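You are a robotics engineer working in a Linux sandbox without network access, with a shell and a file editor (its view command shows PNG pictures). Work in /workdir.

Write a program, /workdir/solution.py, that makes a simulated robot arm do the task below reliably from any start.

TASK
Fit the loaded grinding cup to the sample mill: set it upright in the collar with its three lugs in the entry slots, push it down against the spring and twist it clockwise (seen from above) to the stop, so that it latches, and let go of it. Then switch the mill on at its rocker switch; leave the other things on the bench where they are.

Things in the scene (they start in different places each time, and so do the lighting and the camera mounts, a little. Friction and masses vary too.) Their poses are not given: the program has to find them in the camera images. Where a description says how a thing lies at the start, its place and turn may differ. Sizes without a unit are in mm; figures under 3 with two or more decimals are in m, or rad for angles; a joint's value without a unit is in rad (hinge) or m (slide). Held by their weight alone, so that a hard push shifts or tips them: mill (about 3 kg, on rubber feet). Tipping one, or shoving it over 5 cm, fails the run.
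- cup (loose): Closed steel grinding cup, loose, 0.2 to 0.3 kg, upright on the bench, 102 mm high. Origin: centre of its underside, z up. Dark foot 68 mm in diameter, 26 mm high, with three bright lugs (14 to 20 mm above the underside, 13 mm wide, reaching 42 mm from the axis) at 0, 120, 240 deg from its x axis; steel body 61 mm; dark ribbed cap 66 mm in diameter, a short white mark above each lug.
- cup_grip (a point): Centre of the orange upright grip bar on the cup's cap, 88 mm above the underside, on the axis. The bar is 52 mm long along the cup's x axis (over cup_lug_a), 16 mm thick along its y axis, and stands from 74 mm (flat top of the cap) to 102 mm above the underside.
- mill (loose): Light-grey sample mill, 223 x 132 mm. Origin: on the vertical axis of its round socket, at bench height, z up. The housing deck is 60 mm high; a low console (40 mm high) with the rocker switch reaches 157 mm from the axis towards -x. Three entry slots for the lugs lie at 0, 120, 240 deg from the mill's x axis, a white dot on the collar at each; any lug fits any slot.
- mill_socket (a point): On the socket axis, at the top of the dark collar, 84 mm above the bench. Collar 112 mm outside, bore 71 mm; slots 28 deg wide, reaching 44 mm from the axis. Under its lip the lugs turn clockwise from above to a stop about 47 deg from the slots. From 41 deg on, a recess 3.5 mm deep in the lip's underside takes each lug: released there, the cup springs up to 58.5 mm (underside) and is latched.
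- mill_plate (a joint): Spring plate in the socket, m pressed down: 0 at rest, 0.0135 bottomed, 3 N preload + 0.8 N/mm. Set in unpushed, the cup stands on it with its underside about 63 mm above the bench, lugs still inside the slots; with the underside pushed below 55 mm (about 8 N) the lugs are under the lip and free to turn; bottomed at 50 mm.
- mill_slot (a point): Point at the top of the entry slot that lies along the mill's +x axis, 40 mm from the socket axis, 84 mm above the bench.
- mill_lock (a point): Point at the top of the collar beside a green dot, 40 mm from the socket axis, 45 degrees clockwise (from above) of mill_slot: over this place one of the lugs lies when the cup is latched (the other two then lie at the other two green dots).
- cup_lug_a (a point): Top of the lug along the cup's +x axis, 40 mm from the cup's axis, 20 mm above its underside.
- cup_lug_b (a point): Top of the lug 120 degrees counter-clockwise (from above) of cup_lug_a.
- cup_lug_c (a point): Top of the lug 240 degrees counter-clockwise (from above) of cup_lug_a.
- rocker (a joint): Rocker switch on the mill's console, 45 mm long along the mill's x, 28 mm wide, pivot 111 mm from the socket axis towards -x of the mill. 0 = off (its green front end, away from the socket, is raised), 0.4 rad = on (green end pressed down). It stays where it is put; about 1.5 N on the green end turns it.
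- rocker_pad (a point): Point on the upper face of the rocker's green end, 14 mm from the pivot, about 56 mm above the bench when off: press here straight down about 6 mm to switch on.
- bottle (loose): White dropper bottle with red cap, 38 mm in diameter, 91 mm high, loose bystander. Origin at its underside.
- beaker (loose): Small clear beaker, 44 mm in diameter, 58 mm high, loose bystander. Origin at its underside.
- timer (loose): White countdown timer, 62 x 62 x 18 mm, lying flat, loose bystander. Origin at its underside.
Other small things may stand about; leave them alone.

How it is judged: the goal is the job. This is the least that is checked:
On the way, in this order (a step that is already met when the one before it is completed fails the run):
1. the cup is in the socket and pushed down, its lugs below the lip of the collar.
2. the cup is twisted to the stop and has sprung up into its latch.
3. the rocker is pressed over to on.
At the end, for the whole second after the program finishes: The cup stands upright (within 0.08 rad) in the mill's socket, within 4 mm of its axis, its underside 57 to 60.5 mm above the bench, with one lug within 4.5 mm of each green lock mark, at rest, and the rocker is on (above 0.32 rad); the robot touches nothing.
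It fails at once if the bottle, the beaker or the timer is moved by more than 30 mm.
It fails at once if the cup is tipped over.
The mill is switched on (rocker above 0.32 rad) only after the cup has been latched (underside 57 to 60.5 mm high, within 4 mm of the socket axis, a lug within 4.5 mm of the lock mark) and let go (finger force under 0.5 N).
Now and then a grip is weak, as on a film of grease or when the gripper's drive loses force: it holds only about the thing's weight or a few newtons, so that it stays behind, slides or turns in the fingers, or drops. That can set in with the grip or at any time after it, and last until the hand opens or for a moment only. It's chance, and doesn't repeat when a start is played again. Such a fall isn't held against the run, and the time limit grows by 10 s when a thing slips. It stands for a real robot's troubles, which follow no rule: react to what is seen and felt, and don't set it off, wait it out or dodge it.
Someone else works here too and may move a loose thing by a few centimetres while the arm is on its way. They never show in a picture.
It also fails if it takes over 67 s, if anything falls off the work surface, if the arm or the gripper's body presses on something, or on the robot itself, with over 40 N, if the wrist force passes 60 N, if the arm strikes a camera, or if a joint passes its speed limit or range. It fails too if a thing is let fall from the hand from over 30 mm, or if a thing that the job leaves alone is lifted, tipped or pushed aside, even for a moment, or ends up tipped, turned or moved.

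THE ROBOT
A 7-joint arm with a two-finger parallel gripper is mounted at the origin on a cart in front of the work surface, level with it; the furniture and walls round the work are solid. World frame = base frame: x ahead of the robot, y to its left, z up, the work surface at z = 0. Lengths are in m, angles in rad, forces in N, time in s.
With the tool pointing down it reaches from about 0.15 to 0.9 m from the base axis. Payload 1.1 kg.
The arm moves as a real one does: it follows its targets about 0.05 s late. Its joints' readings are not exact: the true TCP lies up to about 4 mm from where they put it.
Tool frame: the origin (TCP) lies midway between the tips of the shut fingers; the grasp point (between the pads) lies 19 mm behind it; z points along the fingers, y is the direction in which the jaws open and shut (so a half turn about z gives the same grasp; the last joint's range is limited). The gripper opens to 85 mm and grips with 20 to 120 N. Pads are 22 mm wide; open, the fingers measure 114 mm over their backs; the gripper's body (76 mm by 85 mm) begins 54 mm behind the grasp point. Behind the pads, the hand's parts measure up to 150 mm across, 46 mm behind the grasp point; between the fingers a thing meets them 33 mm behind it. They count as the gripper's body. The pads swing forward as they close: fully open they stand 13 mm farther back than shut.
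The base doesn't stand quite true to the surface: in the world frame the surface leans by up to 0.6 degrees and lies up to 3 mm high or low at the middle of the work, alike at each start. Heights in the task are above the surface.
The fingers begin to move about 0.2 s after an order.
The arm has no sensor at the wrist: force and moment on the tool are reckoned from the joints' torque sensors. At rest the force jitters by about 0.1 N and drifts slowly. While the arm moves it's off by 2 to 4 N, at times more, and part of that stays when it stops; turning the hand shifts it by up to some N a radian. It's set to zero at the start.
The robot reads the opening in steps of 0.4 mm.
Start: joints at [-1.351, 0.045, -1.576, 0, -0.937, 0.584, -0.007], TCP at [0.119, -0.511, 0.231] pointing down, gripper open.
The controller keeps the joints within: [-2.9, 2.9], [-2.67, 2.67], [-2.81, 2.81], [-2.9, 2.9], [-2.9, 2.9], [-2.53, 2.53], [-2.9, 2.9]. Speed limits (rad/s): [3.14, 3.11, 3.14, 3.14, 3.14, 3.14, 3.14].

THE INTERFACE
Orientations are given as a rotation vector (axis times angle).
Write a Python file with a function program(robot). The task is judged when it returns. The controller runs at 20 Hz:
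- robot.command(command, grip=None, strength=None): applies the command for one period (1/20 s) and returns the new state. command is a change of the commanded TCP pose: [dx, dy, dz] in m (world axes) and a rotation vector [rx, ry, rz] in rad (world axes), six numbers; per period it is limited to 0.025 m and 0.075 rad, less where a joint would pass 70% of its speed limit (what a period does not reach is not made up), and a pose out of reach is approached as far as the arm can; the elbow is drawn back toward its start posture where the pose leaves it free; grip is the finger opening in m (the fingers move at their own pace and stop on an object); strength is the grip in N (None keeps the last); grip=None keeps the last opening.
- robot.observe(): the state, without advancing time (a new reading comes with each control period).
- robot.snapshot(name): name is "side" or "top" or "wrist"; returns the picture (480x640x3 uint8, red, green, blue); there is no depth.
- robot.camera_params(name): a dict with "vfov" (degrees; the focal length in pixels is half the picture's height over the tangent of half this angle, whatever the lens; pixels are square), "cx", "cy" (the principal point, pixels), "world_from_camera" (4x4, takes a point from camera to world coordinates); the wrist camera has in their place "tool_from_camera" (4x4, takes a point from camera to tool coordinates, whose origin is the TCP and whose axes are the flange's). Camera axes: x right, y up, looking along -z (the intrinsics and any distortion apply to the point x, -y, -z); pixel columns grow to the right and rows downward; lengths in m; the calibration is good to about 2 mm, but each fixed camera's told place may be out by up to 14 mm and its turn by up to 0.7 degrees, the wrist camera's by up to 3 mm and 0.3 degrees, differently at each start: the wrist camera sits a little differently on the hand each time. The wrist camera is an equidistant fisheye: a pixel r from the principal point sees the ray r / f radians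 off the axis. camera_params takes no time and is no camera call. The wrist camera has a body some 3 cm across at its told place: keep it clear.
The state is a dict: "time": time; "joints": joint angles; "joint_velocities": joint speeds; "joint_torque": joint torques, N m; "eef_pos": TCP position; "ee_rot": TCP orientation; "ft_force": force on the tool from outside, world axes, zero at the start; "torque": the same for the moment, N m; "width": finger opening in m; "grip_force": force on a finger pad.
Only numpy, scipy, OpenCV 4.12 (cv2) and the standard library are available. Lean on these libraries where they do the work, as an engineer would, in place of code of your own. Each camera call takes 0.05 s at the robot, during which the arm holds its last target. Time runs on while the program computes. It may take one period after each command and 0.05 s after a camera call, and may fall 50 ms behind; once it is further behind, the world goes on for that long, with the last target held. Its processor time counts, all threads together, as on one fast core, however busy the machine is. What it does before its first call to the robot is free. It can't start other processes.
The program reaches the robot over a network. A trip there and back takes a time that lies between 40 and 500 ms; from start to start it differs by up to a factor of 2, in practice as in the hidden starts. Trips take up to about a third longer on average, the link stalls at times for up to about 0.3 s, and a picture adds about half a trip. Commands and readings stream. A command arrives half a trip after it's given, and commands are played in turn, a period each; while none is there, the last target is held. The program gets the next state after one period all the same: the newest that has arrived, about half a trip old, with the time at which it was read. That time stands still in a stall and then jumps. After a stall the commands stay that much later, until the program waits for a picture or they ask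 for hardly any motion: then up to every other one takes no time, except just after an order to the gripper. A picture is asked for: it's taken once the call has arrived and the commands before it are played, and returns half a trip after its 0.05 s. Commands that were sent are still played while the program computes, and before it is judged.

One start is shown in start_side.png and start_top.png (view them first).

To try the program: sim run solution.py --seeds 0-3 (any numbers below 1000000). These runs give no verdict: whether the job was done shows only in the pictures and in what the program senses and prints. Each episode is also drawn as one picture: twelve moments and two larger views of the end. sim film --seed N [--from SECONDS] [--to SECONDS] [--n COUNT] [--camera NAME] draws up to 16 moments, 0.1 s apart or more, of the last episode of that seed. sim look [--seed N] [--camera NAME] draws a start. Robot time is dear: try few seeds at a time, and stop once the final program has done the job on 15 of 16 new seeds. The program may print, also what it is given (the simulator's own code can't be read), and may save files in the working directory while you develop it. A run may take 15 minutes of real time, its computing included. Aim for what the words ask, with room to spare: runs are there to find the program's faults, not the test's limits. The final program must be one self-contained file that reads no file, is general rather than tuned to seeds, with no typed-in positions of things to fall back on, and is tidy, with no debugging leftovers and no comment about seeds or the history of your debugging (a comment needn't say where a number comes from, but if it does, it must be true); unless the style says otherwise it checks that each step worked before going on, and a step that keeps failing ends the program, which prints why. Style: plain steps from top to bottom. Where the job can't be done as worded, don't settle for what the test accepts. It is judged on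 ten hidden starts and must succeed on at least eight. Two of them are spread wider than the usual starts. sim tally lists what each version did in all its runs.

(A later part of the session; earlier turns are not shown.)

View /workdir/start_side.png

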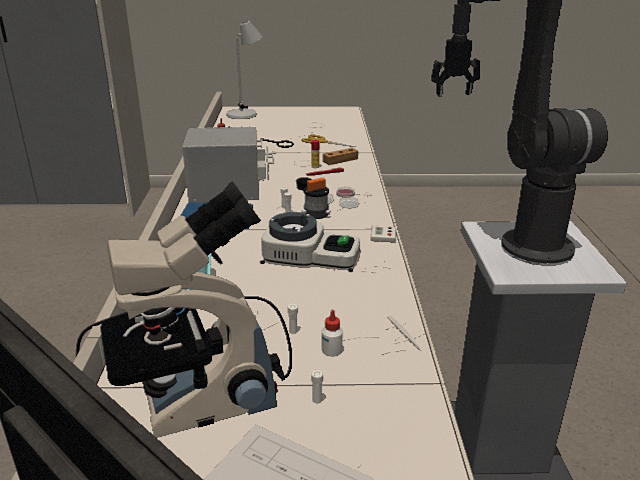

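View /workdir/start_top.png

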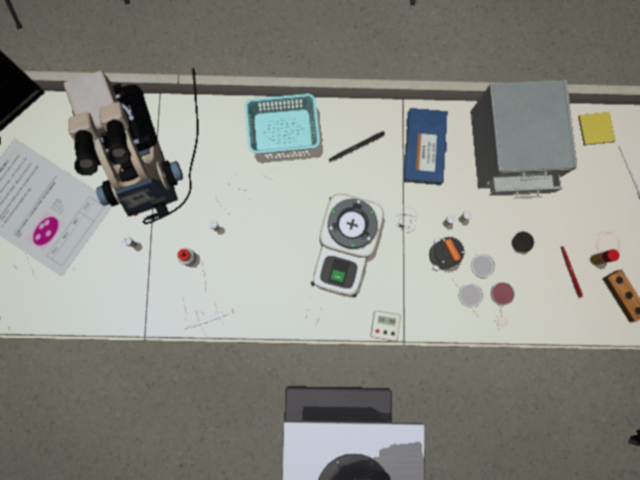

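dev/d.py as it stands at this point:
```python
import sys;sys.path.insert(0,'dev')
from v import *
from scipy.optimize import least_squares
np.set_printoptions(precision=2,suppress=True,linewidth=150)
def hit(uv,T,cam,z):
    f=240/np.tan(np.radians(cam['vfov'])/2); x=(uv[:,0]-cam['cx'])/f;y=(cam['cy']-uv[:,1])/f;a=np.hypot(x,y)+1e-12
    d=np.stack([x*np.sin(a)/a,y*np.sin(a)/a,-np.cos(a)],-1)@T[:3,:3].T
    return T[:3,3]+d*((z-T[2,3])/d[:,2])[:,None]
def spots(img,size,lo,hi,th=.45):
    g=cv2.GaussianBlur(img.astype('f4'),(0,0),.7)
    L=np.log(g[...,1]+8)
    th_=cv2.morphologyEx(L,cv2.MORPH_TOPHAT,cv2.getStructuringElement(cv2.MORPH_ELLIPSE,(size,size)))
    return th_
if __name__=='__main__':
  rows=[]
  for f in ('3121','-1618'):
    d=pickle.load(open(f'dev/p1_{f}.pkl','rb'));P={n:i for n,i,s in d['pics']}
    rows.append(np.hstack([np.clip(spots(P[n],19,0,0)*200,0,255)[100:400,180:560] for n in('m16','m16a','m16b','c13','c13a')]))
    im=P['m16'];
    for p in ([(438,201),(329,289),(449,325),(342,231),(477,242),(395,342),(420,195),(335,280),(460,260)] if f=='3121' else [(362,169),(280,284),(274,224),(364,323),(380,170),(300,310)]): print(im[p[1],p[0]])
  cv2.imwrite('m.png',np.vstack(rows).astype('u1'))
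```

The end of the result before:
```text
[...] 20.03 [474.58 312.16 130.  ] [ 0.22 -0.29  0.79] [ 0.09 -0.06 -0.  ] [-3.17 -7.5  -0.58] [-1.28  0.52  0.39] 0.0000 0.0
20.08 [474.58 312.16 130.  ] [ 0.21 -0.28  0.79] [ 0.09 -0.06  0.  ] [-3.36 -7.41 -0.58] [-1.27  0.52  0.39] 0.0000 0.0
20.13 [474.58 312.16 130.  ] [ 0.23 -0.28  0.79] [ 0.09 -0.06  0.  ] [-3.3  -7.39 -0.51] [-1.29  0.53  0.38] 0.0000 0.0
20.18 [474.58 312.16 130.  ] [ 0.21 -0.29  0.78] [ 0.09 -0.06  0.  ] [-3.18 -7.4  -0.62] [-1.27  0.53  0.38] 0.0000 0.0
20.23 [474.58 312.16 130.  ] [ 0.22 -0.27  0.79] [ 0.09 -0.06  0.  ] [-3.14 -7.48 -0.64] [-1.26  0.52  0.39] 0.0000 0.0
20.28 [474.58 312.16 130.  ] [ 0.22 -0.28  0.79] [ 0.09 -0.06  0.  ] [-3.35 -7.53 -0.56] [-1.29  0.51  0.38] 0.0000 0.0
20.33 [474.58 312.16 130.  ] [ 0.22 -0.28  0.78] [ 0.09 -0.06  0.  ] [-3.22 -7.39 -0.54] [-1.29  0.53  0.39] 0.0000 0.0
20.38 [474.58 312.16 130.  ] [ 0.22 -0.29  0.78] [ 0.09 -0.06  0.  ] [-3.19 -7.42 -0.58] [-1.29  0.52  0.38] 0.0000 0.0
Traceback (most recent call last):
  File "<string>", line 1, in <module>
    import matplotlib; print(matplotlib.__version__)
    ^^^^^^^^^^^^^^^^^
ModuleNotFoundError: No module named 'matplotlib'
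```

```bash
cd /workdir; cat > solution.py <<'E'
"""Fit the grinding cup to the sample mill, latch it and switch the mill on.

Poses are 4x4 matrices. The mill's pose is given in the world; the cup's pose and
the hand's targets are given in the mill's frame, whose z axis is the bench normal.
"""
from itertools import permutations

import cv2
import numpy as np
from scipy.optimize import least_squares
from scipy.spatial.transform import Rotation

cv2.setNumThreads(1)
deg = np.radians

# The mill.
COLLAR_TOP = 0.084
DOT_RADIUS = 0.0505          # measured in wrist pictures
PLATE_BOTTOMED = 0.050       # heights of the cup's underside
PLATE_AT_REST = 0.063
LATCHED = 0.0585
STOP_ANGLE = deg(47)
ROCKER_PIVOT = -0.111
ROCKER_PAD = np.array([-0.125, 0.0, 0.056])

# The cup.
CAP_TOP = 0.074
BAR_TOP = 0.102
BAR_THICKNESS = 0.016
MARK_RADIUS = 0.0285         # measured in wrist pictures

# How the job is done.
PERIOD = 0.05
GRASP_HEIGHT = 0.079         # fingertips above the cup's underside
CARRY_HEIGHT = 0.112         # cup's underside above the bench
OPENING = 0.065
GRIP_STRENGTH = 80
TRIES = 4

POINT_DOWN = np.diag([1.0, -1.0, -1.0, 1.0])


class StepFailed(Exception):
    """A step did not give the result it should."""


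# ---------------------------------------------------------------- geometry

def pose(xyz=(0, 0, 0), yaw=0.0, lean=(0, 0, 0)):
    T = np.eye(4)
    T[:3, :3] = (Rotation.from_rotvec(lean) * Rotation.from_rotvec([0, 0, yaw])).as_matrix()
    T[:3, 3] = xyz
    return T


def inverse(T):
    return np.linalg.inv(T)


def transform(T, points):
    return np.asarray(points) @ T[:3, :3].T + T[:3, 3]


def yaw_of(T):
    return np.arctan2(T[1, 0], T[0, 0])


def nearest(angle, period, wanted):
    """The angle + k * period that lies closest to the wanted one."""
    return angle + period * np.round((wanted - angle) / period)


def ring(radius, degrees, z):
    a = deg(degrees)
    return np.c_[radius * np.cos(a), radius * np.sin(a), np.full(len(a), z)]


GREEN_DOTS = ring(DOT_RADIUS, [-45, 75, 195], COLLAR_TOP)
WHITE_DOTS = ring(DOT_RADIUS, [0, 120, 240], COLLAR_TOP)
CAP_MARKS = ring(MARK_RADIUS, [0, 120, 240], CAP_TOP)
BAR_CORNERS = np.array([[x, y, z] for x in (-0.025, 0.025) for y in (-0.008, 0.008)
                        for z in (CAP_TOP, BAR_TOP - 0.001)])


# ---------------------------------------------------------------- pictures

class View:
    """A picture together with the pose of the camera that took it."""

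    def __init__(self, image, params, camera, hand=None):
        self.image = image
        self.camera = camera
        self.hand = hand
        self.fisheye = hand is not None
        self.focal = image.shape[0] / 2 / np.tan(deg(params["vfov"]) / 2)
        self.centre = np.array([params["cx"], params["cy"]])

    def project(self, points, camera=None):
        p = transform(inverse(self.camera if camera is None else camera), points)
        r = np.hypot(p[..., 0], p[..., 1]) + 1e-12
        off_axis = np.arctan2(r, -p[..., 2]) if self.fisheye else r / -p[..., 2]
        return self.centre + (self.focal * off_axis / r)[..., None] * p[..., :2] * [1, -1]

    def on_plane(self, pixels, z, frame=np.eye(4)):
        """Where the pixels' rays meet the plane at height z of a frame, in that frame."""
        xy = (np.reshape(pixels, (-1, 2)) - self.centre) * [1, -1] / self.focal
        r = np.hypot(xy[:, 0], xy[:, 1]) + 1e-12
        angle = r if self.fisheye else np.arctan(r)
        camera = inverse(frame) @ self.camera
        rays = np.c_[xy * (np.sin(angle) / r)[:, None], -np.cos(angle)] @ camera[:3, :3].T
        return camera[:3, 3] + rays * ((z - camera[2, 3]) / rays[:, 2:])

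    def pixel_size(self, z):
        a, b = self.on_plane([self.centre, self.centre + [1, 0]], z)
        return np.linalg.norm(a - b)


def greenness(image):
    """Log ratio of green to the other colours, which shadows leave unchanged."""
    red, green, blue = cv2.split(cv2.GaussianBlur(image.astype(np.float32), (0, 0), 0.8) + 6)
    return np.log(green / np.maximum(red, blue))


def whiteness(image):
    """Log contrast of small pale patches to their surroundings."""
    red, green, blue = cv2.split(cv2.GaussianBlur(image.astype(np.float32), (0, 0), 0.6) + 8)
    level = np.log(np.minimum(np.minimum(red, green), blue))
    return cv2.morphologyEx(level, cv2.MORPH_TOPHAT, np.ones((17, 17), np.uint8))


def orange_mask(image):
    hsv = cv2.cvtColor(cv2.blur(image, (3, 3)), cv2.COLOR_RGB2HSV)
    return cv2.inRange(hsv, (5, 120, 40), (22, 255, 255))


def blobs(mask, smallest, largest):
    """Centre and area, in pixels, of each connected patch within the size limits."""
    _, _, stats, centres = cv2.connectedComponentsWithStats(mask.astype(np.uint8))
    areas = stats[1:, cv2.CC_STAT_AREA]
    keep = (areas >= smallest) & (areas <= largest)
    return centres[1:][keep], areas[keep]


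def spots(score, threshold):
    """Sub-pixel centres of the small compact peaks of a score picture."""
    _, labels, stats, _ = cv2.connectedComponentsWithStats((score > threshold).astype(np.uint8))
    found = []
    for label, (x, y, w, h, area) in enumerate(stats):
        if not (10 <= area <= 260 and area > 0.45 * w * h and max(w, h) < 2.5 * min(w, h)):
            continue
        x0, y0 = max(x - 1, 0), max(y - 1, 0)
        window = np.s_[y0:y + h + 1, x0:x + w + 1]
        inside = labels[window] == label
        near = cv2.dilate(inside.astype(np.uint8), np.ones((3, 3), np.uint8))
        level = score[window] / np.median(score[window][inside])
        m = cv2.moments((np.clip(level / 0.4 - 1, 0, 1) * near).astype(np.float32))
        found.append((x0 + m["m10"] / m["m00"], y0 + m["m01"] / m["m00"]))
    return np.reshape(found, (-1, 2))


def match(view, model, frame, pixels, reach):
    """The model points that have one of the pixels close by, and those pixels."""
    if len(pixels) == 0:
        return model[:0], pixels
    gaps = np.linalg.norm(view.project(transform(frame, model))[:, None] - pixels, axis=2)
    close = gaps.min(axis=1) < reach
    return model[close], pixels[gaps.argmin(axis=1)[close]]


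# ---------------------------------------------------------------- finding things

def darkest_surround(view, mask, z, area_range, radius):
    """The place within reach of the patch of this size that lies on the darkest ground."""
    size = view.pixel_size(z)
    centres, _ = blobs(mask, *(np.array(area_range) / size ** 2))
    brightness = view.image.max(axis=2).astype(np.float32)
    best, darkest = None, np.inf
    for place in view.on_plane(centres, z):
        around = view.project(place + ring(radius, np.arange(0, 360, 10), 0)).astype(np.float32)
        level = cv2.remap(brightness, around[None], None, cv2.INTER_LINEAR, borderValue=255).mean()
        if np.hypot(*place[:2]) < 0.9 and level < darkest:
            best, darkest = place, level
    return best


def rough_cup(view):
    """The cup's place in the overhead picture: an orange bar on a dark cap."""
    place = darkest_surround(view, orange_mask(view.image), 0.095, (450e-6, 2000e-6), 0.024)
    if place is None:
        raise StepFailed("the overhead picture shows no cup")
    return place * [1, 1, 0]


def rough_mill(view):
    """The mill's pose in the overhead picture: a green rocker and, beside it, a dark ring."""
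    pad = darkest_surround(view, greenness(view.image) > 0.25, ROCKER_PAD[2],
                           (300e-6, 1200e-6), 0.023)
    if pad is None:
        raise StepFailed("the overhead picture shows no mill")
    yaws = np.arange(-180, 180, 2)
    centres = pad * [1, 1, 0] + ring(-ROCKER_PAD[0], yaws, COLLAR_TOP)
    grey = cv2.cvtColor(view.image, cv2.COLOR_RGB2GRAY).astype(np.float32)

    def brightness(radius):
        points = view.project(centres[:, None] + ring(radius, np.arange(0, 360, 10), 0))
        return cv2.remap(grey, points.astype(np.float32), None, cv2.INTER_LINEAR).mean(axis=1)

    best = np.argmax(brightness(0.018) + brightness(0.061) - brightness(0.038) - brightness(0.050))
    return pose(centres[best] * [1, 1, 0], deg(yaws[best]))


def mill_from_green_dots(view, guess):
    """The mill's pose from the triangle of green dots; the guess tells which dot is which."""
    points = view.on_plane(spots(greenness(view.image), 0.25), COLLAR_TOP, guess)[:, :2] @ [1, 1j]
    model = GREEN_DOTS[:, :2] @ [1, 1j]
    for dots in permutations(points[np.abs(points) < 0.13], 3):
        centre = np.mean(dots)
        turn = np.angle(np.vdot(model, dots - centre))
        if abs(turn) < deg(40) and np.abs(centre + model * np.exp(1j * turn) - dots).max() < 0.004:
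            return guess @ pose((centre.real, centre.imag, 0), turn)
    return None


def collar_dots(view, mill, reach=6):
    """The collar's dots that the picture shows: points of the mill, and their pixels."""
    green = match(view, GREEN_DOTS, mill, spots(greenness(view.image), 0.25), reach)
    white = match(view, WHITE_DOTS, mill, spots(whiteness(view.image), 0.55), reach)
    return np.vstack([green[0], white[0]]), np.vstack([green[1], white[1]])


def fit_mill_and_camera(sightings, mill, mount):
    """Fit the mill's pose and the wrist camera's mount to dots seen at several hand turns."""
    def unpack(q):
        return mill @ pose(q[:3], lean=q[3:6]), mount @ pose(q[6:9], lean=q[9:])

    def errors(q):
        new_mill, new_mount = unpack(q)
        misses = [view.project(transform(new_mill, points), view.hand @ new_mount) - pixels
                  for view, points, pixels in sightings]
        return np.r_[np.vstack(misses).ravel() / 0.2, q[3:5] / 0.012, q[6:9] / 0.002, q[9:] / 0.004]

    start = least_squares(errors, np.zeros(12), x_scale=0.001, max_nfev=10).x
    fit = least_squares(errors, start, x_scale=0.001, loss="soft_l1", max_nfev=10)
    if np.median(np.abs(fit.fun[:-8])) > 3:
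        raise StepFailed("the wrist pictures of the mill disagree")
    return unpack(fit.x)


def refit_mill(view, mill):
    """Follow a small shift of the mill on the bench, from the dots that the cup leaves in sight."""
    points, pixels = collar_dots(view, mill, reach=12)
    if len(points) < 3:
        return mill

    def errors(q):
        return (view.project(transform(mill @ pose((*q[:2], 0), q[2]), points)) - pixels).ravel()

    q = least_squares(errors, np.zeros(3), x_scale=0.001, loss="soft_l1", f_scale=0.5).x
    return mill @ pose((*q[:2], 0), q[2])


def cup_in_view(view, mill):
    """The upright cup's pose, or None.

    Each pair of white spots near an orange patch is tried as the two marks beside the bar.
    That fixes a pose, and the pose whose bar covers the orange patch best is the cup's.
    """
    orange = orange_mask(view.image)
    white = spots(whiteness(view.image), 0.65)
    eye = (inverse(mill) @ view.camera)[:3, 3]
    spacing = np.linalg.norm(CAP_MARKS[1] - CAP_MARKS[2])
    best, best_overlap = None, 0.7
    for centre, area in zip(*blobs(orange, 250, 20000)):
        near = white[np.linalg.norm(white - centre, axis=1) < 1.6 * np.sqrt(area)]
        for b, c in permutations(view.on_plane(near, CAP_TOP, mill), 2):
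            scale = spacing / np.linalg.norm(b - c)
            middle = eye + scale * ((b + c) / 2 - eye)
            if not -0.012 < middle[2] - CAP_TOP < CARRY_HEIGHT:
                continue
            yaw = np.arctan2(c[0] - b[0], b[1] - c[1])
            cup = pose(middle, yaw) @ pose(-CAP_MARKS[1:].mean(axis=0))
            corners = view.project(transform(mill @ cup, BAR_CORNERS))
            if np.linalg.norm(corners.mean(axis=0) - centre) > 0.25 * np.sqrt(area):
                continue
            bar = np.zeros_like(orange)
            cv2.fillConvexPoly(bar, cv2.convexHull(np.round(corners).astype(np.int32)), 255)
            shared = cv2.countNonZero(bar & orange)
            overlap = shared / (cv2.countNonZero(bar) + area - shared)
            if overlap > best_overlap:
                best, best_overlap = cup, overlap
    return best


def turned_angle(cup):
    """How far the lugs are turned clockwise from the entry slots."""
    return nearest(-yaw_of(cup), deg(120), deg(25))


def is_seated(cup):
    return np.hypot(*cup[:2, 3]) < 0.004 and cup[2, 3] < PLATE_AT_REST + 0.003


# ---------------------------------------------------------------- the arm

class Arm:
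    """Smooth moves, guarded moves and wrist pictures."""

    def __init__(self, robot):
        self.robot = robot
        self.state = robot.observe()
        self.sent = self.hand()
        self.target = self.hand()
        self.trim = np.zeros(3)
        self.lens = robot.camera_params("wrist")
        self.mount = np.array(self.lens["tool_from_camera"])
        self.opening = None

    def hand(self):
        return pose(self.state["eef_pos"], lean=self.state["ee_rot"])

    def step(self, target=None):
        if target is not None:
            self.target = target
        wanted = self.target.copy()
        wanted[:3, 3] += self.trim
        turn = Rotation.from_matrix(wanted[:3, :3] @ self.sent[:3, :3].T).as_rotvec()
        self.state = self.robot.command(np.r_[wanted[:3, 3] - self.sent[:3, 3], turn],
                                        grip=self.opening, strength=GRIP_STRENGTH)
        self.sent = wanted

    def wait(self, seconds):
        for _ in range(round(seconds / PERIOD)):
            self.step()

    def move(self, goal, speed=0.3, turn_speed=0.9):
        """Move in a straight line. The turn never crosses 180 degrees, where the last joint ends."""
        def coordinates(T):
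            return np.r_[T[:3, 3], Rotation.from_matrix((T @ POINT_DOWN)[:3, :3]).as_euler("xyz")]

        start, change = coordinates(self.target), coordinates(goal) - coordinates(self.target)
        distance = np.linalg.norm(change[:3])
        seconds = max(distance / speed, abs(change[5]) / turn_speed, 2.2 * np.sqrt(distance), 0.1)
        steps = int(np.ceil(seconds / PERIOD))
        for i in range(1, steps + 1):
            q = start + change * (1 - np.cos(np.pi * i / steps)) / 2
            self.step(pose(q[:3], lean=Rotation.from_euler("xyz", q[3:]).as_rotvec()) @ POINT_DOWN)

    def error(self, point=(0, 0, 0)):
        """How far a point of the hand's frame is from where the target puts it."""
        return transform(self.target, point) - transform(self.hand(), point)

    def come_to_rest(self):
        for _ in range(40):
            self.step()
            if (np.linalg.norm(self.error()) < 0.004
                    and np.abs(self.state["joint_velocities"]).max() < 0.02):
                return
        raise StepFailed("the arm does not reach its target")

    def settle(self, point=(0, 0, 0)):
        """Trim away the error that joint friction leaves, at a point of the hand's frame."""
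        self.come_to_rest()
        for _ in range(20):
            if np.linalg.norm(self.error(point)) < 0.0004:
                return
            self.trim = np.clip(self.trim + 0.15 * self.error(point), -0.004, 0.004)
            self.step()

    def look(self):
        self.come_to_rest()
        image = self.robot.snapshot("wrist")
        self.state = self.robot.observe()
        return View(image, self.lens, self.hand() @ self.mount, self.hand())

    def set_fingers(self, opening):
        """Order an opening and wait until the fingers have reached it or press on something."""
        closing = opening < self.state["width"]
        self.opening = opening
        for _ in range(40):
            self.step()
            if (abs(self.state["width"] - opening) < 0.002
                    or closing and self.state["grip_force"] > 0.5 * GRIP_STRENGTH):
                return

    def upward_force(self):
        return self.state["ft_force"][2]

    def press_down(self, distance, limit, zero, speed=0.02, steer=None):
        """Go down by a distance; stop early and return True if the force passes the limit.

        The target never leads the hand by more than a few millimetres, so a late
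        reading cannot let the force run away.
        """
        start, gone = self.target, 0.0
        for _ in range(round((distance / speed + 3) / PERIOD)):
            if self.upward_force() - zero > limit:
                return True
            lead = -self.error()[2]
            if gone >= distance and lead < 0.001:
                break
            if lead < 0.005:
                gone = min(gone + speed * PERIOD, distance)
            if steer is not None:
                self.trim[:2] += 0.15 * self.error(steer)[:2]
            self.step(start @ pose((0, 0, gone)))
        return False


def hand_at(mill, xyz, yaw=0.0):
    return mill @ pose(xyz, yaw) @ POINT_DOWN


def outward(mill, xyz):
    """The turn, in the mill's frame, at which the last joint is in the middle of its range."""
    x, y, _ = transform(mill, xyz)
    return np.arctan2(y, x) - yaw_of(mill)


# ---------------------------------------------------------------- the steps

def survey(robot):
    params = robot.camera_params("top")
    view = View(robot.snapshot("top"), params, np.array(params["world_from_camera"]))
    mill = rough_mill(view)
    return mill, transform(inverse(mill), rough_cup(view))


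def measure_mill(arm, mill):
    """Look at the collar at three turns of the hand, which also calibrates the wrist camera."""
    sightings = []
    for height, turn in [(0.19, -50), (0.15, 0), (0.15, 50), (0.18, 20), (0.16, -25)]:
        yaw = outward(mill, (0, 0, 0)) + deg(turn)
        arm.move(hand_at(mill, (0, 0, height), yaw) @ pose((-0.012, 0, 0)))
        view = arm.look()
        seen = mill_from_green_dots(view, mill)
        if seen is not None:
            mill = seen
            sightings.append((view, *collar_dots(view, mill)))
        if len(sightings) == 3:
            mill, arm.mount = fit_mill_and_camera(sightings, mill, arm.mount)
            return mill
    raise StepFailed("the wrist camera does not find the collar's dots")


def find_cup(arm, mill, place):
    for height, turn in [(0.17, 0), (0.22, 40), (0.27, -40)]:
        yaw = outward(mill, place) + deg(turn)
        arm.move(hand_at(mill, place + [0, 0, height], yaw) @ pose((-0.025, 0, 0)))
        cup = cup_in_view(arm.look(), mill)
        if cup is not None:
            return cup
    raise StepFailed("the wrist camera finds no upright cup")


def grasp_cup(arm, mill, cup):
    def over(cup, height):
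        yaw = nearest(yaw_of(cup), np.pi, wanted_yaw)
        return hand_at(mill, cup[:3, 3] + [0, 0, height], yaw)

    wanted_yaw = nearest(yaw_of(cup), np.pi, outward(mill, cup[:3, 3]))
    arm.opening = OPENING
    for _ in range(TRIES):
        arm.move(over(cup, BAR_TOP + 0.012))
        before, cup = cup, cup_in_view(arm.look(), mill)
        if cup is None:
            raise StepFailed("the cup is no longer under the hand")
        if np.linalg.norm((cup - before)[:2, 3]) < 0.008:
            break
    arm.move(over(cup, GRASP_HEIGHT))
    arm.settle()
    view = arm.look()
    cup = cup_in_view(view, mill)
    if cup is None:
        raise StepFailed("the cup is not between the fingers")
    held = inverse(view.hand) @ mill @ cup
    print("held", held[:3, 3] * 1e3, np.degrees(yaw_of(held)))
    arm.set_fingers(0.0)
    arm.look()
    held = POINT_DOWN @ pose((held[0, 3], 0, -held[2, 3]), nearest(0, np.pi, yaw_of(held)))
    return cup, held


def program(robot):
    arm = Arm(robot)
    mill, place = survey(robot)
    mill = measure_mill(arm, mill)
    print(arm.state["time"], mill[:3, 3], mill[:3, 2], yaw_of(mill), inverse(np.array(arm.lens["tool_from_camera"])) @ arm.mount)
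    cup = find_cup(arm, mill, place)
    print(arm.state["time"], cup[:3, 3], place)
    cup, held = grasp_cup(arm, mill, cup)
    print(arm.state["time"], cup[:3, 3], arm.state)
    arm.move(arm.target @ pose((0, 0, -CARRY_HEIGHT)))
    arm.look()
    yaw = nearest(0, deg(120), outward(mill, (0, 0, 0)) + STOP_ANGLE / 2 + yaw_of(POINT_DOWN @ held))
    def cup_to(z, a=0): return mill @ pose((0, 0, z), yaw - a) @ inverse(held)
    arm.move(cup_to(CARRY_HEIGHT), 0.2)
    arm.look()
    arm.move(cup_to(0.092))
    arm.settle(held[:3, 3])
    arm.look()
    zero = arm.upward_force()
    print("t", arm.state["time"])
    if arm.press_down(0.014, 7, zero, steer=held[:3, 3]): return print("blocked")
    arm.press_down(0.035, 20, zero)
    z = (inverse(mill) @ arm.hand() @ held)[2, 3]
    print("bottom", z, arm.state["time"])
    if z > 0.057: return
    arm.move(cup_to(z + 0.002))
    arm.wait(0.5)
    arm.move(cup_to(z + 0.002, deg(42)), turn_speed=0.5)
    arm.wait(0.3)
    t0 = arm.state["joint_torque"][6]
    for a in np.arange(42, 51, 0.25):
        arm.step(cup_to(z + 0.002, deg(a)))
        if abs(arm.state["joint_torque"][6] - t0) > 0.6: break
    arm.wait(0.3)
    arm.set_fingers(OPENING)
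    view = arm.look()
    cup = cup_in_view(view, mill)
    print(arm.state["time"], cup[:3, 3], np.degrees(turned_angle(cup)), inverse(mill) @ refit_mill(view, mill))
    arm.move(arm.target @ pose((0, 0, -0.05)))
    arm.look()
    arm.opening = 0.0
    arm.move(hand_at(mill, (-0.134, 0, 0.18)))
    arm.move(hand_at(mill, (-0.134, 0, 0.10)))
    arm.look()
    arm.move(hand_at(mill, (-0.134, 0, 0.065)))
    arm.settle()
    arm.look()
    print("t", arm.state["time"])
    print(arm.press_down(0.02, 6, arm.upward_force(), speed=0.015), (inverse(mill) @ arm.hand())[:3, 3])
    arm.move(hand_at(mill, (-0.134, 0, 0.065)))
    arm.look()
    arm.move(hand_at(mill, (-0.134, 0, 0.10)))
    arm.look()
E
cat > dev/wrap.py <<'E'

_program=program
def program(robot):
    import pickle,traceback
    np.set_printoptions(precision=4,suppress=True,linewidth=150)
    log=[];pics=[];arms=[]
    class Rec:
        def observe(s): return robot.observe()
        def camera_params(s,n): return robot.camera_params(n)
        def command(s,c,grip=None,strength=None):
            st=robot.command(c,grip=grip,strength=strength); log.append((np.array(c),grip,st)); return st
        def snapshot(s,n):
            im=robot.snapshot(n); pics.append((n,im,robot.observe())); return im
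    try: _program(Rec())
    except Exception: print(traceback.format_exc())
    finally:
        cams={c:robot.camera_params(c) for c in('top','wrist')}
        tag=int(abs(cams['top']['world_from_camera'][0][3])*1e7)%100000
        print('LOG',tag)
        pickle.dump(dict(log=log,pics=pics,cams=cams),open(f'dev/log_{tag}.pkl','wb'))
E
cat > dev/run.sh <<'E'
cd /workdir; cat solution.py dev/wrap.py > dev/w.py; sim run dev/w.py --seeds $1
E
cat > dev/t1.py <<'E'
import sys,pickle,time;sys.path.insert(0,'.')
from solution import *
np.set_printoptions(precision=2,suppress=True,linewidth=150)
for f in ('3121','-1618'):
    d=pickle.load(open(f'dev/p1_{f}.pkl','rb'));L=d['cams']['wrist'];C=L['tool_from_camera']
    tv=View(d['top'],d['cams']['top'],d['cams']['top']['world_from_camera'])
    mill=rough_mill(tv);print(mill[:3,3]*1e3,np.degrees(yaw_of(mill)),rough_cup(tv)*1e3)
    def V(im,s,C): H=pose(s['eef_pos'],lean=s['ee_rot']);return View(im,L,H@C,H)
    S=[]
    for n,im,s in d['pics'][:5]:
        v=V(im,s,C);m=mill_from_green_dots(v,mill)
        if m is not None: mill=m;S.append((v,*collar_dots(v,m)));print(n,m[:3,3]*1e3,len(S[-1][1]))
    for r in (.050,.0503,.0505,.0507,.051):
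      t=time.time();m,C2=fit_mill_and_camera([(v,p*[r/DOT_RADIUS,r/DOT_RADIUS,1],u) for v,p,u in S],mill,C)
      e=np.vstack([v.project(transform(m,p*[r/DOT_RADIUS,r/DOT_RADIUS,1]),v.hand@C2)-u for v,p,u in S])
      print(r,time.time()-t,m[:3,3]*1e3,m[:3,2]*1e3,e.std()*100,(C2-C)[:3,3]*1e3)
    m,C2=fit_mill_and_camera(S,mill,C)
    for n,im,s in d['pics'][6:9]:
        t=time.time();c=cup_in_view(V(im,s,C2),m);print(n,None if c is None else (c[:3,3]*1e3,np.degrees(yaw_of(c))),time.time()-t)
E
python3 dev/t1.py
```

```text
[626.11  59.36   0.  ] -20.0 [474.5  311.08   0.  ]
m22 [613.25  61.71   0.  ] 6
m16 [613.5  61.6   0. ] 6
m16a [613.19  63.69   0.  ] 6
m16b [615.13  60.21   0.  ] 6
m11 [613.55  61.49   0.  ] 6
0.05 0.09684157371520996 [616.95  63.49   2.21] [-12.37   0.21 999.92] 54.71840738848667 [ 0.36 -1.12 -0.03]
0.0503 0.0733342170715332 [616.85  63.2    1.17] [-12.12   0.88 999.93] 54.21345436452104 [ 1.09 -1.4   0.  ]
0.0505 0.08246660232543945 [616.77  63.01   0.45] [-11.72   1.29 999.93] 54.15799297479609 [ 1.6  -1.58  0.06]
0.0507 0.0713357925415039 [616.68  62.83  -0.3 ] [-11.11   1.63 999.94] 54.275076450234835 [ 2.13 -1.76  0.15]
0.051 0.06159496307373047 [616.55  62.55  -1.48] [-10.27   2.13 999.95] 54.85171820005188 [ 2.92 -2.01  0.33]
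c20 (array([-220.61,  186.03,   12.04]), np.float64(177.2720062840397)) 0.09080767631530762
c13 (array([-220.91,  186.36,    7.67]), np.float64(176.54772786759568)) 0.03231620788574219
c13a (array([-224.28,  186.22,    1.95]), np.float64(176.16716472852013)) 0.031280517578125
[561.89  91.58   0.  ] -4.0 [ 451.8  -162.09    0.  ]
m22 [557.17  94.33   0.  ] 6
m16 [557.44  94.43   0.  ] 6
m16a [556.59  95.67   0.  ] 6
m16b [558.69  94.23   0.  ] 6
m11 [557.46  94.47   0.  ] 6
0.05 0.08439469337463379 [559.41  95.99   2.7 ] [-13.31   0.29 999.91] 66.20569958076726 [-1.42 -1.01 -0.04]
0.0503 0.13963103294372559 [559.35  95.97   1.6 ] [-12.56   0.21 999.92] 66.10114807581941 [-0.71 -1.14  0.01]
0.0505 0.0800163745880127 [559.29  95.95   0.91] [-11.86   0.24 999.93] 66.19819751164951 [-0.24 -1.24  0.01]
0.0507 0.08583378791809082 [559.23  95.93   0.22] [-11.13   0.36 999.94] 66.41156601006637 [ 0.25 -1.35  0.01]
0.051 0.09052515029907227 [559.15  95.88  -0.83] [-10.08   0.66 999.95] 66.99627874397555 [ 0.98 -1.53  0.03]
c20 (array([ -79.74, -259.1 ,   13.41]), np.float64(-28.351235556865117)) 0.036321163177490234
c13 (array([ -82.74, -260.37,    3.68]), np.float64(-28.77302261139545)) 0.04092717170715332
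c13a (array([ -84.  , -259.68,    2.31]), np.float64(-28.798710846494423)) 0.03644108772277832
```

```bash
cd /workdir; cat >> dev/t1.py <<'E'
    for v,p,u in S:
        v.camera=v.hand@C2; P=v.on_plane(u,COLLAR_TOP,m); print(np.hypot(P[:,0],P[:,1])*1e3,np.degrees(np.arctan2(P[:,1],P[:,0])))
E
python3 dev/t1.py | grep '^\['
```

```text
[626.11  59.36   0.  ] -20.0 [474.5  311.08   0.  ]
[50.42 50.5  50.61 50.46 50.58 50.19] [ -45.11   75.05 -164.99   -0.03  120.15 -120.  ]
[50.57 50.54 50.45 50.59 50.47 50.54] [ -44.94   75.01 -165.03    0.05  120.02 -119.88]
[50.6  50.53 50.49 50.48 50.47 50.47] [ -45.09   75.   -164.98   -0.01  120.03 -119.96]
[50.53 50.48 50.58 50.43 50.45 50.51] [ -44.99   74.98 -164.86    0.02  119.25 -120.  ]
[50.53 50.52 50.44 50.39 50.51 50.2 ] [ -44.93   75.02 -164.98   -0.04  120.01 -122.64]
[561.89  91.58   0.  ] -4.0 [ 451.8  -162.09    0.  ]
[50.53 50.4  50.57 50.27 50.16 50.49] [ -45.16   75.   -164.88    4.28  120.13 -120.05]
[50.66 50.62 50.52 50.69 50.52 50.49] [ -45.02   74.95 -164.95   -0.15  119.94 -119.99]
[50.42 50.55 50.52 50.39 50.45 50.36] [ -45.01   74.99 -165.05    0.01  119.89 -119.98]
[50.46 50.56 50.63 50.43 50.55 50.45] [ -45.     75.06 -165.01    0.07  120.1  -119.8 ]
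[50.53 50.52 50.51 50.49 50.45 50.43] [ -45.02   75.03 -165.     -0.06  120.01 -120.  ]
```

```bash
cd /workdir; sed -i 's/loss="soft_l1", max_nfev=10/loss="cauchy", max_nfev=10/; s/MARK_RADIUS = 0.0285 /MARK_RADIUS = 0.029  /' solution.py; bash dev/run.sh 0-1
```

```text
seed 0: ran (33.96 s, 0.26 s of it while the program computed)
  peaks (forces smoothed over 0.04 s; joint_speed as a share of its limit): {'wrist_N': 32.97, 'joint_speed': 0.52}
  printed:
    6.025 [0.6161 0.0629 0.0011] [-0.0091  0.0041  0.9999] -0.3340171135696176 [[ 0.9999  0.0002 -0.013  -0.0046]
     [-0.0001  1.      0.0064  0.0029]
     [ 0.013  -0.0064  0.9999  0.0005]
     [ 0.      0.      0.      1.    ]]
    7.7417 [-0.2239  0.185   0.0008] [-0.2286  0.1847  0.    ]
    held [-0.4122  1.0799 81.1175] 179.92489196815623
    12.025 [-0.2233  0.1864  0.0001] {'time': 12.025, 'joints': array([ 0.5925,  0.2474, -1.6798, -0.0106, -0.7912,  0.4165,  0.9961]), 'joint_velocities': array([-0.0015, -0.0002,  0.0025,  0.0003,  0.0027,  0.0005,  0.0013]), 'joint_torque': array([  3.7611, -37.9968,  16.8989,  -1.9125,   1.7879,  -2.2302,   0.3777]), 'eef_pos': array([0.4658, 0.3134, 0.079 ]), 'ee_rot': array([ 3.0769, -0.6235,  0.0186]), 'ft_force': array([-4.2507, -0.9279,  0.1857]), 'torque': array([-0.1316,  0.7049,  0.1462]), 'grip_force': 80.51923513412476, 'width': 0.014282}
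    t 16.2333
    bottom 0.053125242522204366 19.0833
    24.675 [0.0017 0.0018 0.0596] 47.69893286037323 [[ 1.      0.0004 -0.      0.0004]
     [-0.0004  1.      0.      0.0005]
     [ 0.     -0.      1.      0.    ]
     [ 0.      0.      0.      1.    ]]
    t 29.5083
    True [-0.1342  0.0005  0.049 ]
    LOG 26289
seed 1: ran (11.84 s, 0.11 s of it while the program computed)
  peaks (forces smoothed over 0.04 s; joint_speed as a share of its limit): {'wrist_N': 1.21, 'joint_speed': 0.44}
  printed:
    5.9833 [ 0.5077  0.2054 -0.0011] [-0.0122  0.0093  0.9999] 0.28911190525563274 [[ 0.9996  0.0277  0.001   0.0007]
     [-0.0277  0.9996  0.0053  0.0029]
     [-0.0009 -0.0053  1.      0.0002]
     [ 0.      0.      0.      1.    ]]
    7.6 [-0.0246  0.2574  0.0086] [-0.0236  0.2563  0.    ]
    Traceback (most recent call last):
      File "/workdir/dev/w.py", line 549, in program
        try: _program(Rec())
             ~~~~~~~~^^^^^^^
      File "/workdir/dev/w.py", line 490, in program
        cup, held = grasp_cup(arm, mill, cup)
                    ~~~~~~~~~^^^^^^^^^^^^^^^^
      File "/workdir/dev/w.py", line 474, in grasp_cup
        raise StepFailed("the cup is not between the fingers")
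    program.StepFailed: the cup is not between the fingers
    
    LOG 26097
seed 0 drawn, picture: /workdir/pics/film_5_0.png
seed 1 drawn, picture: /workdir/pics/film_5_1.png
2 run
```

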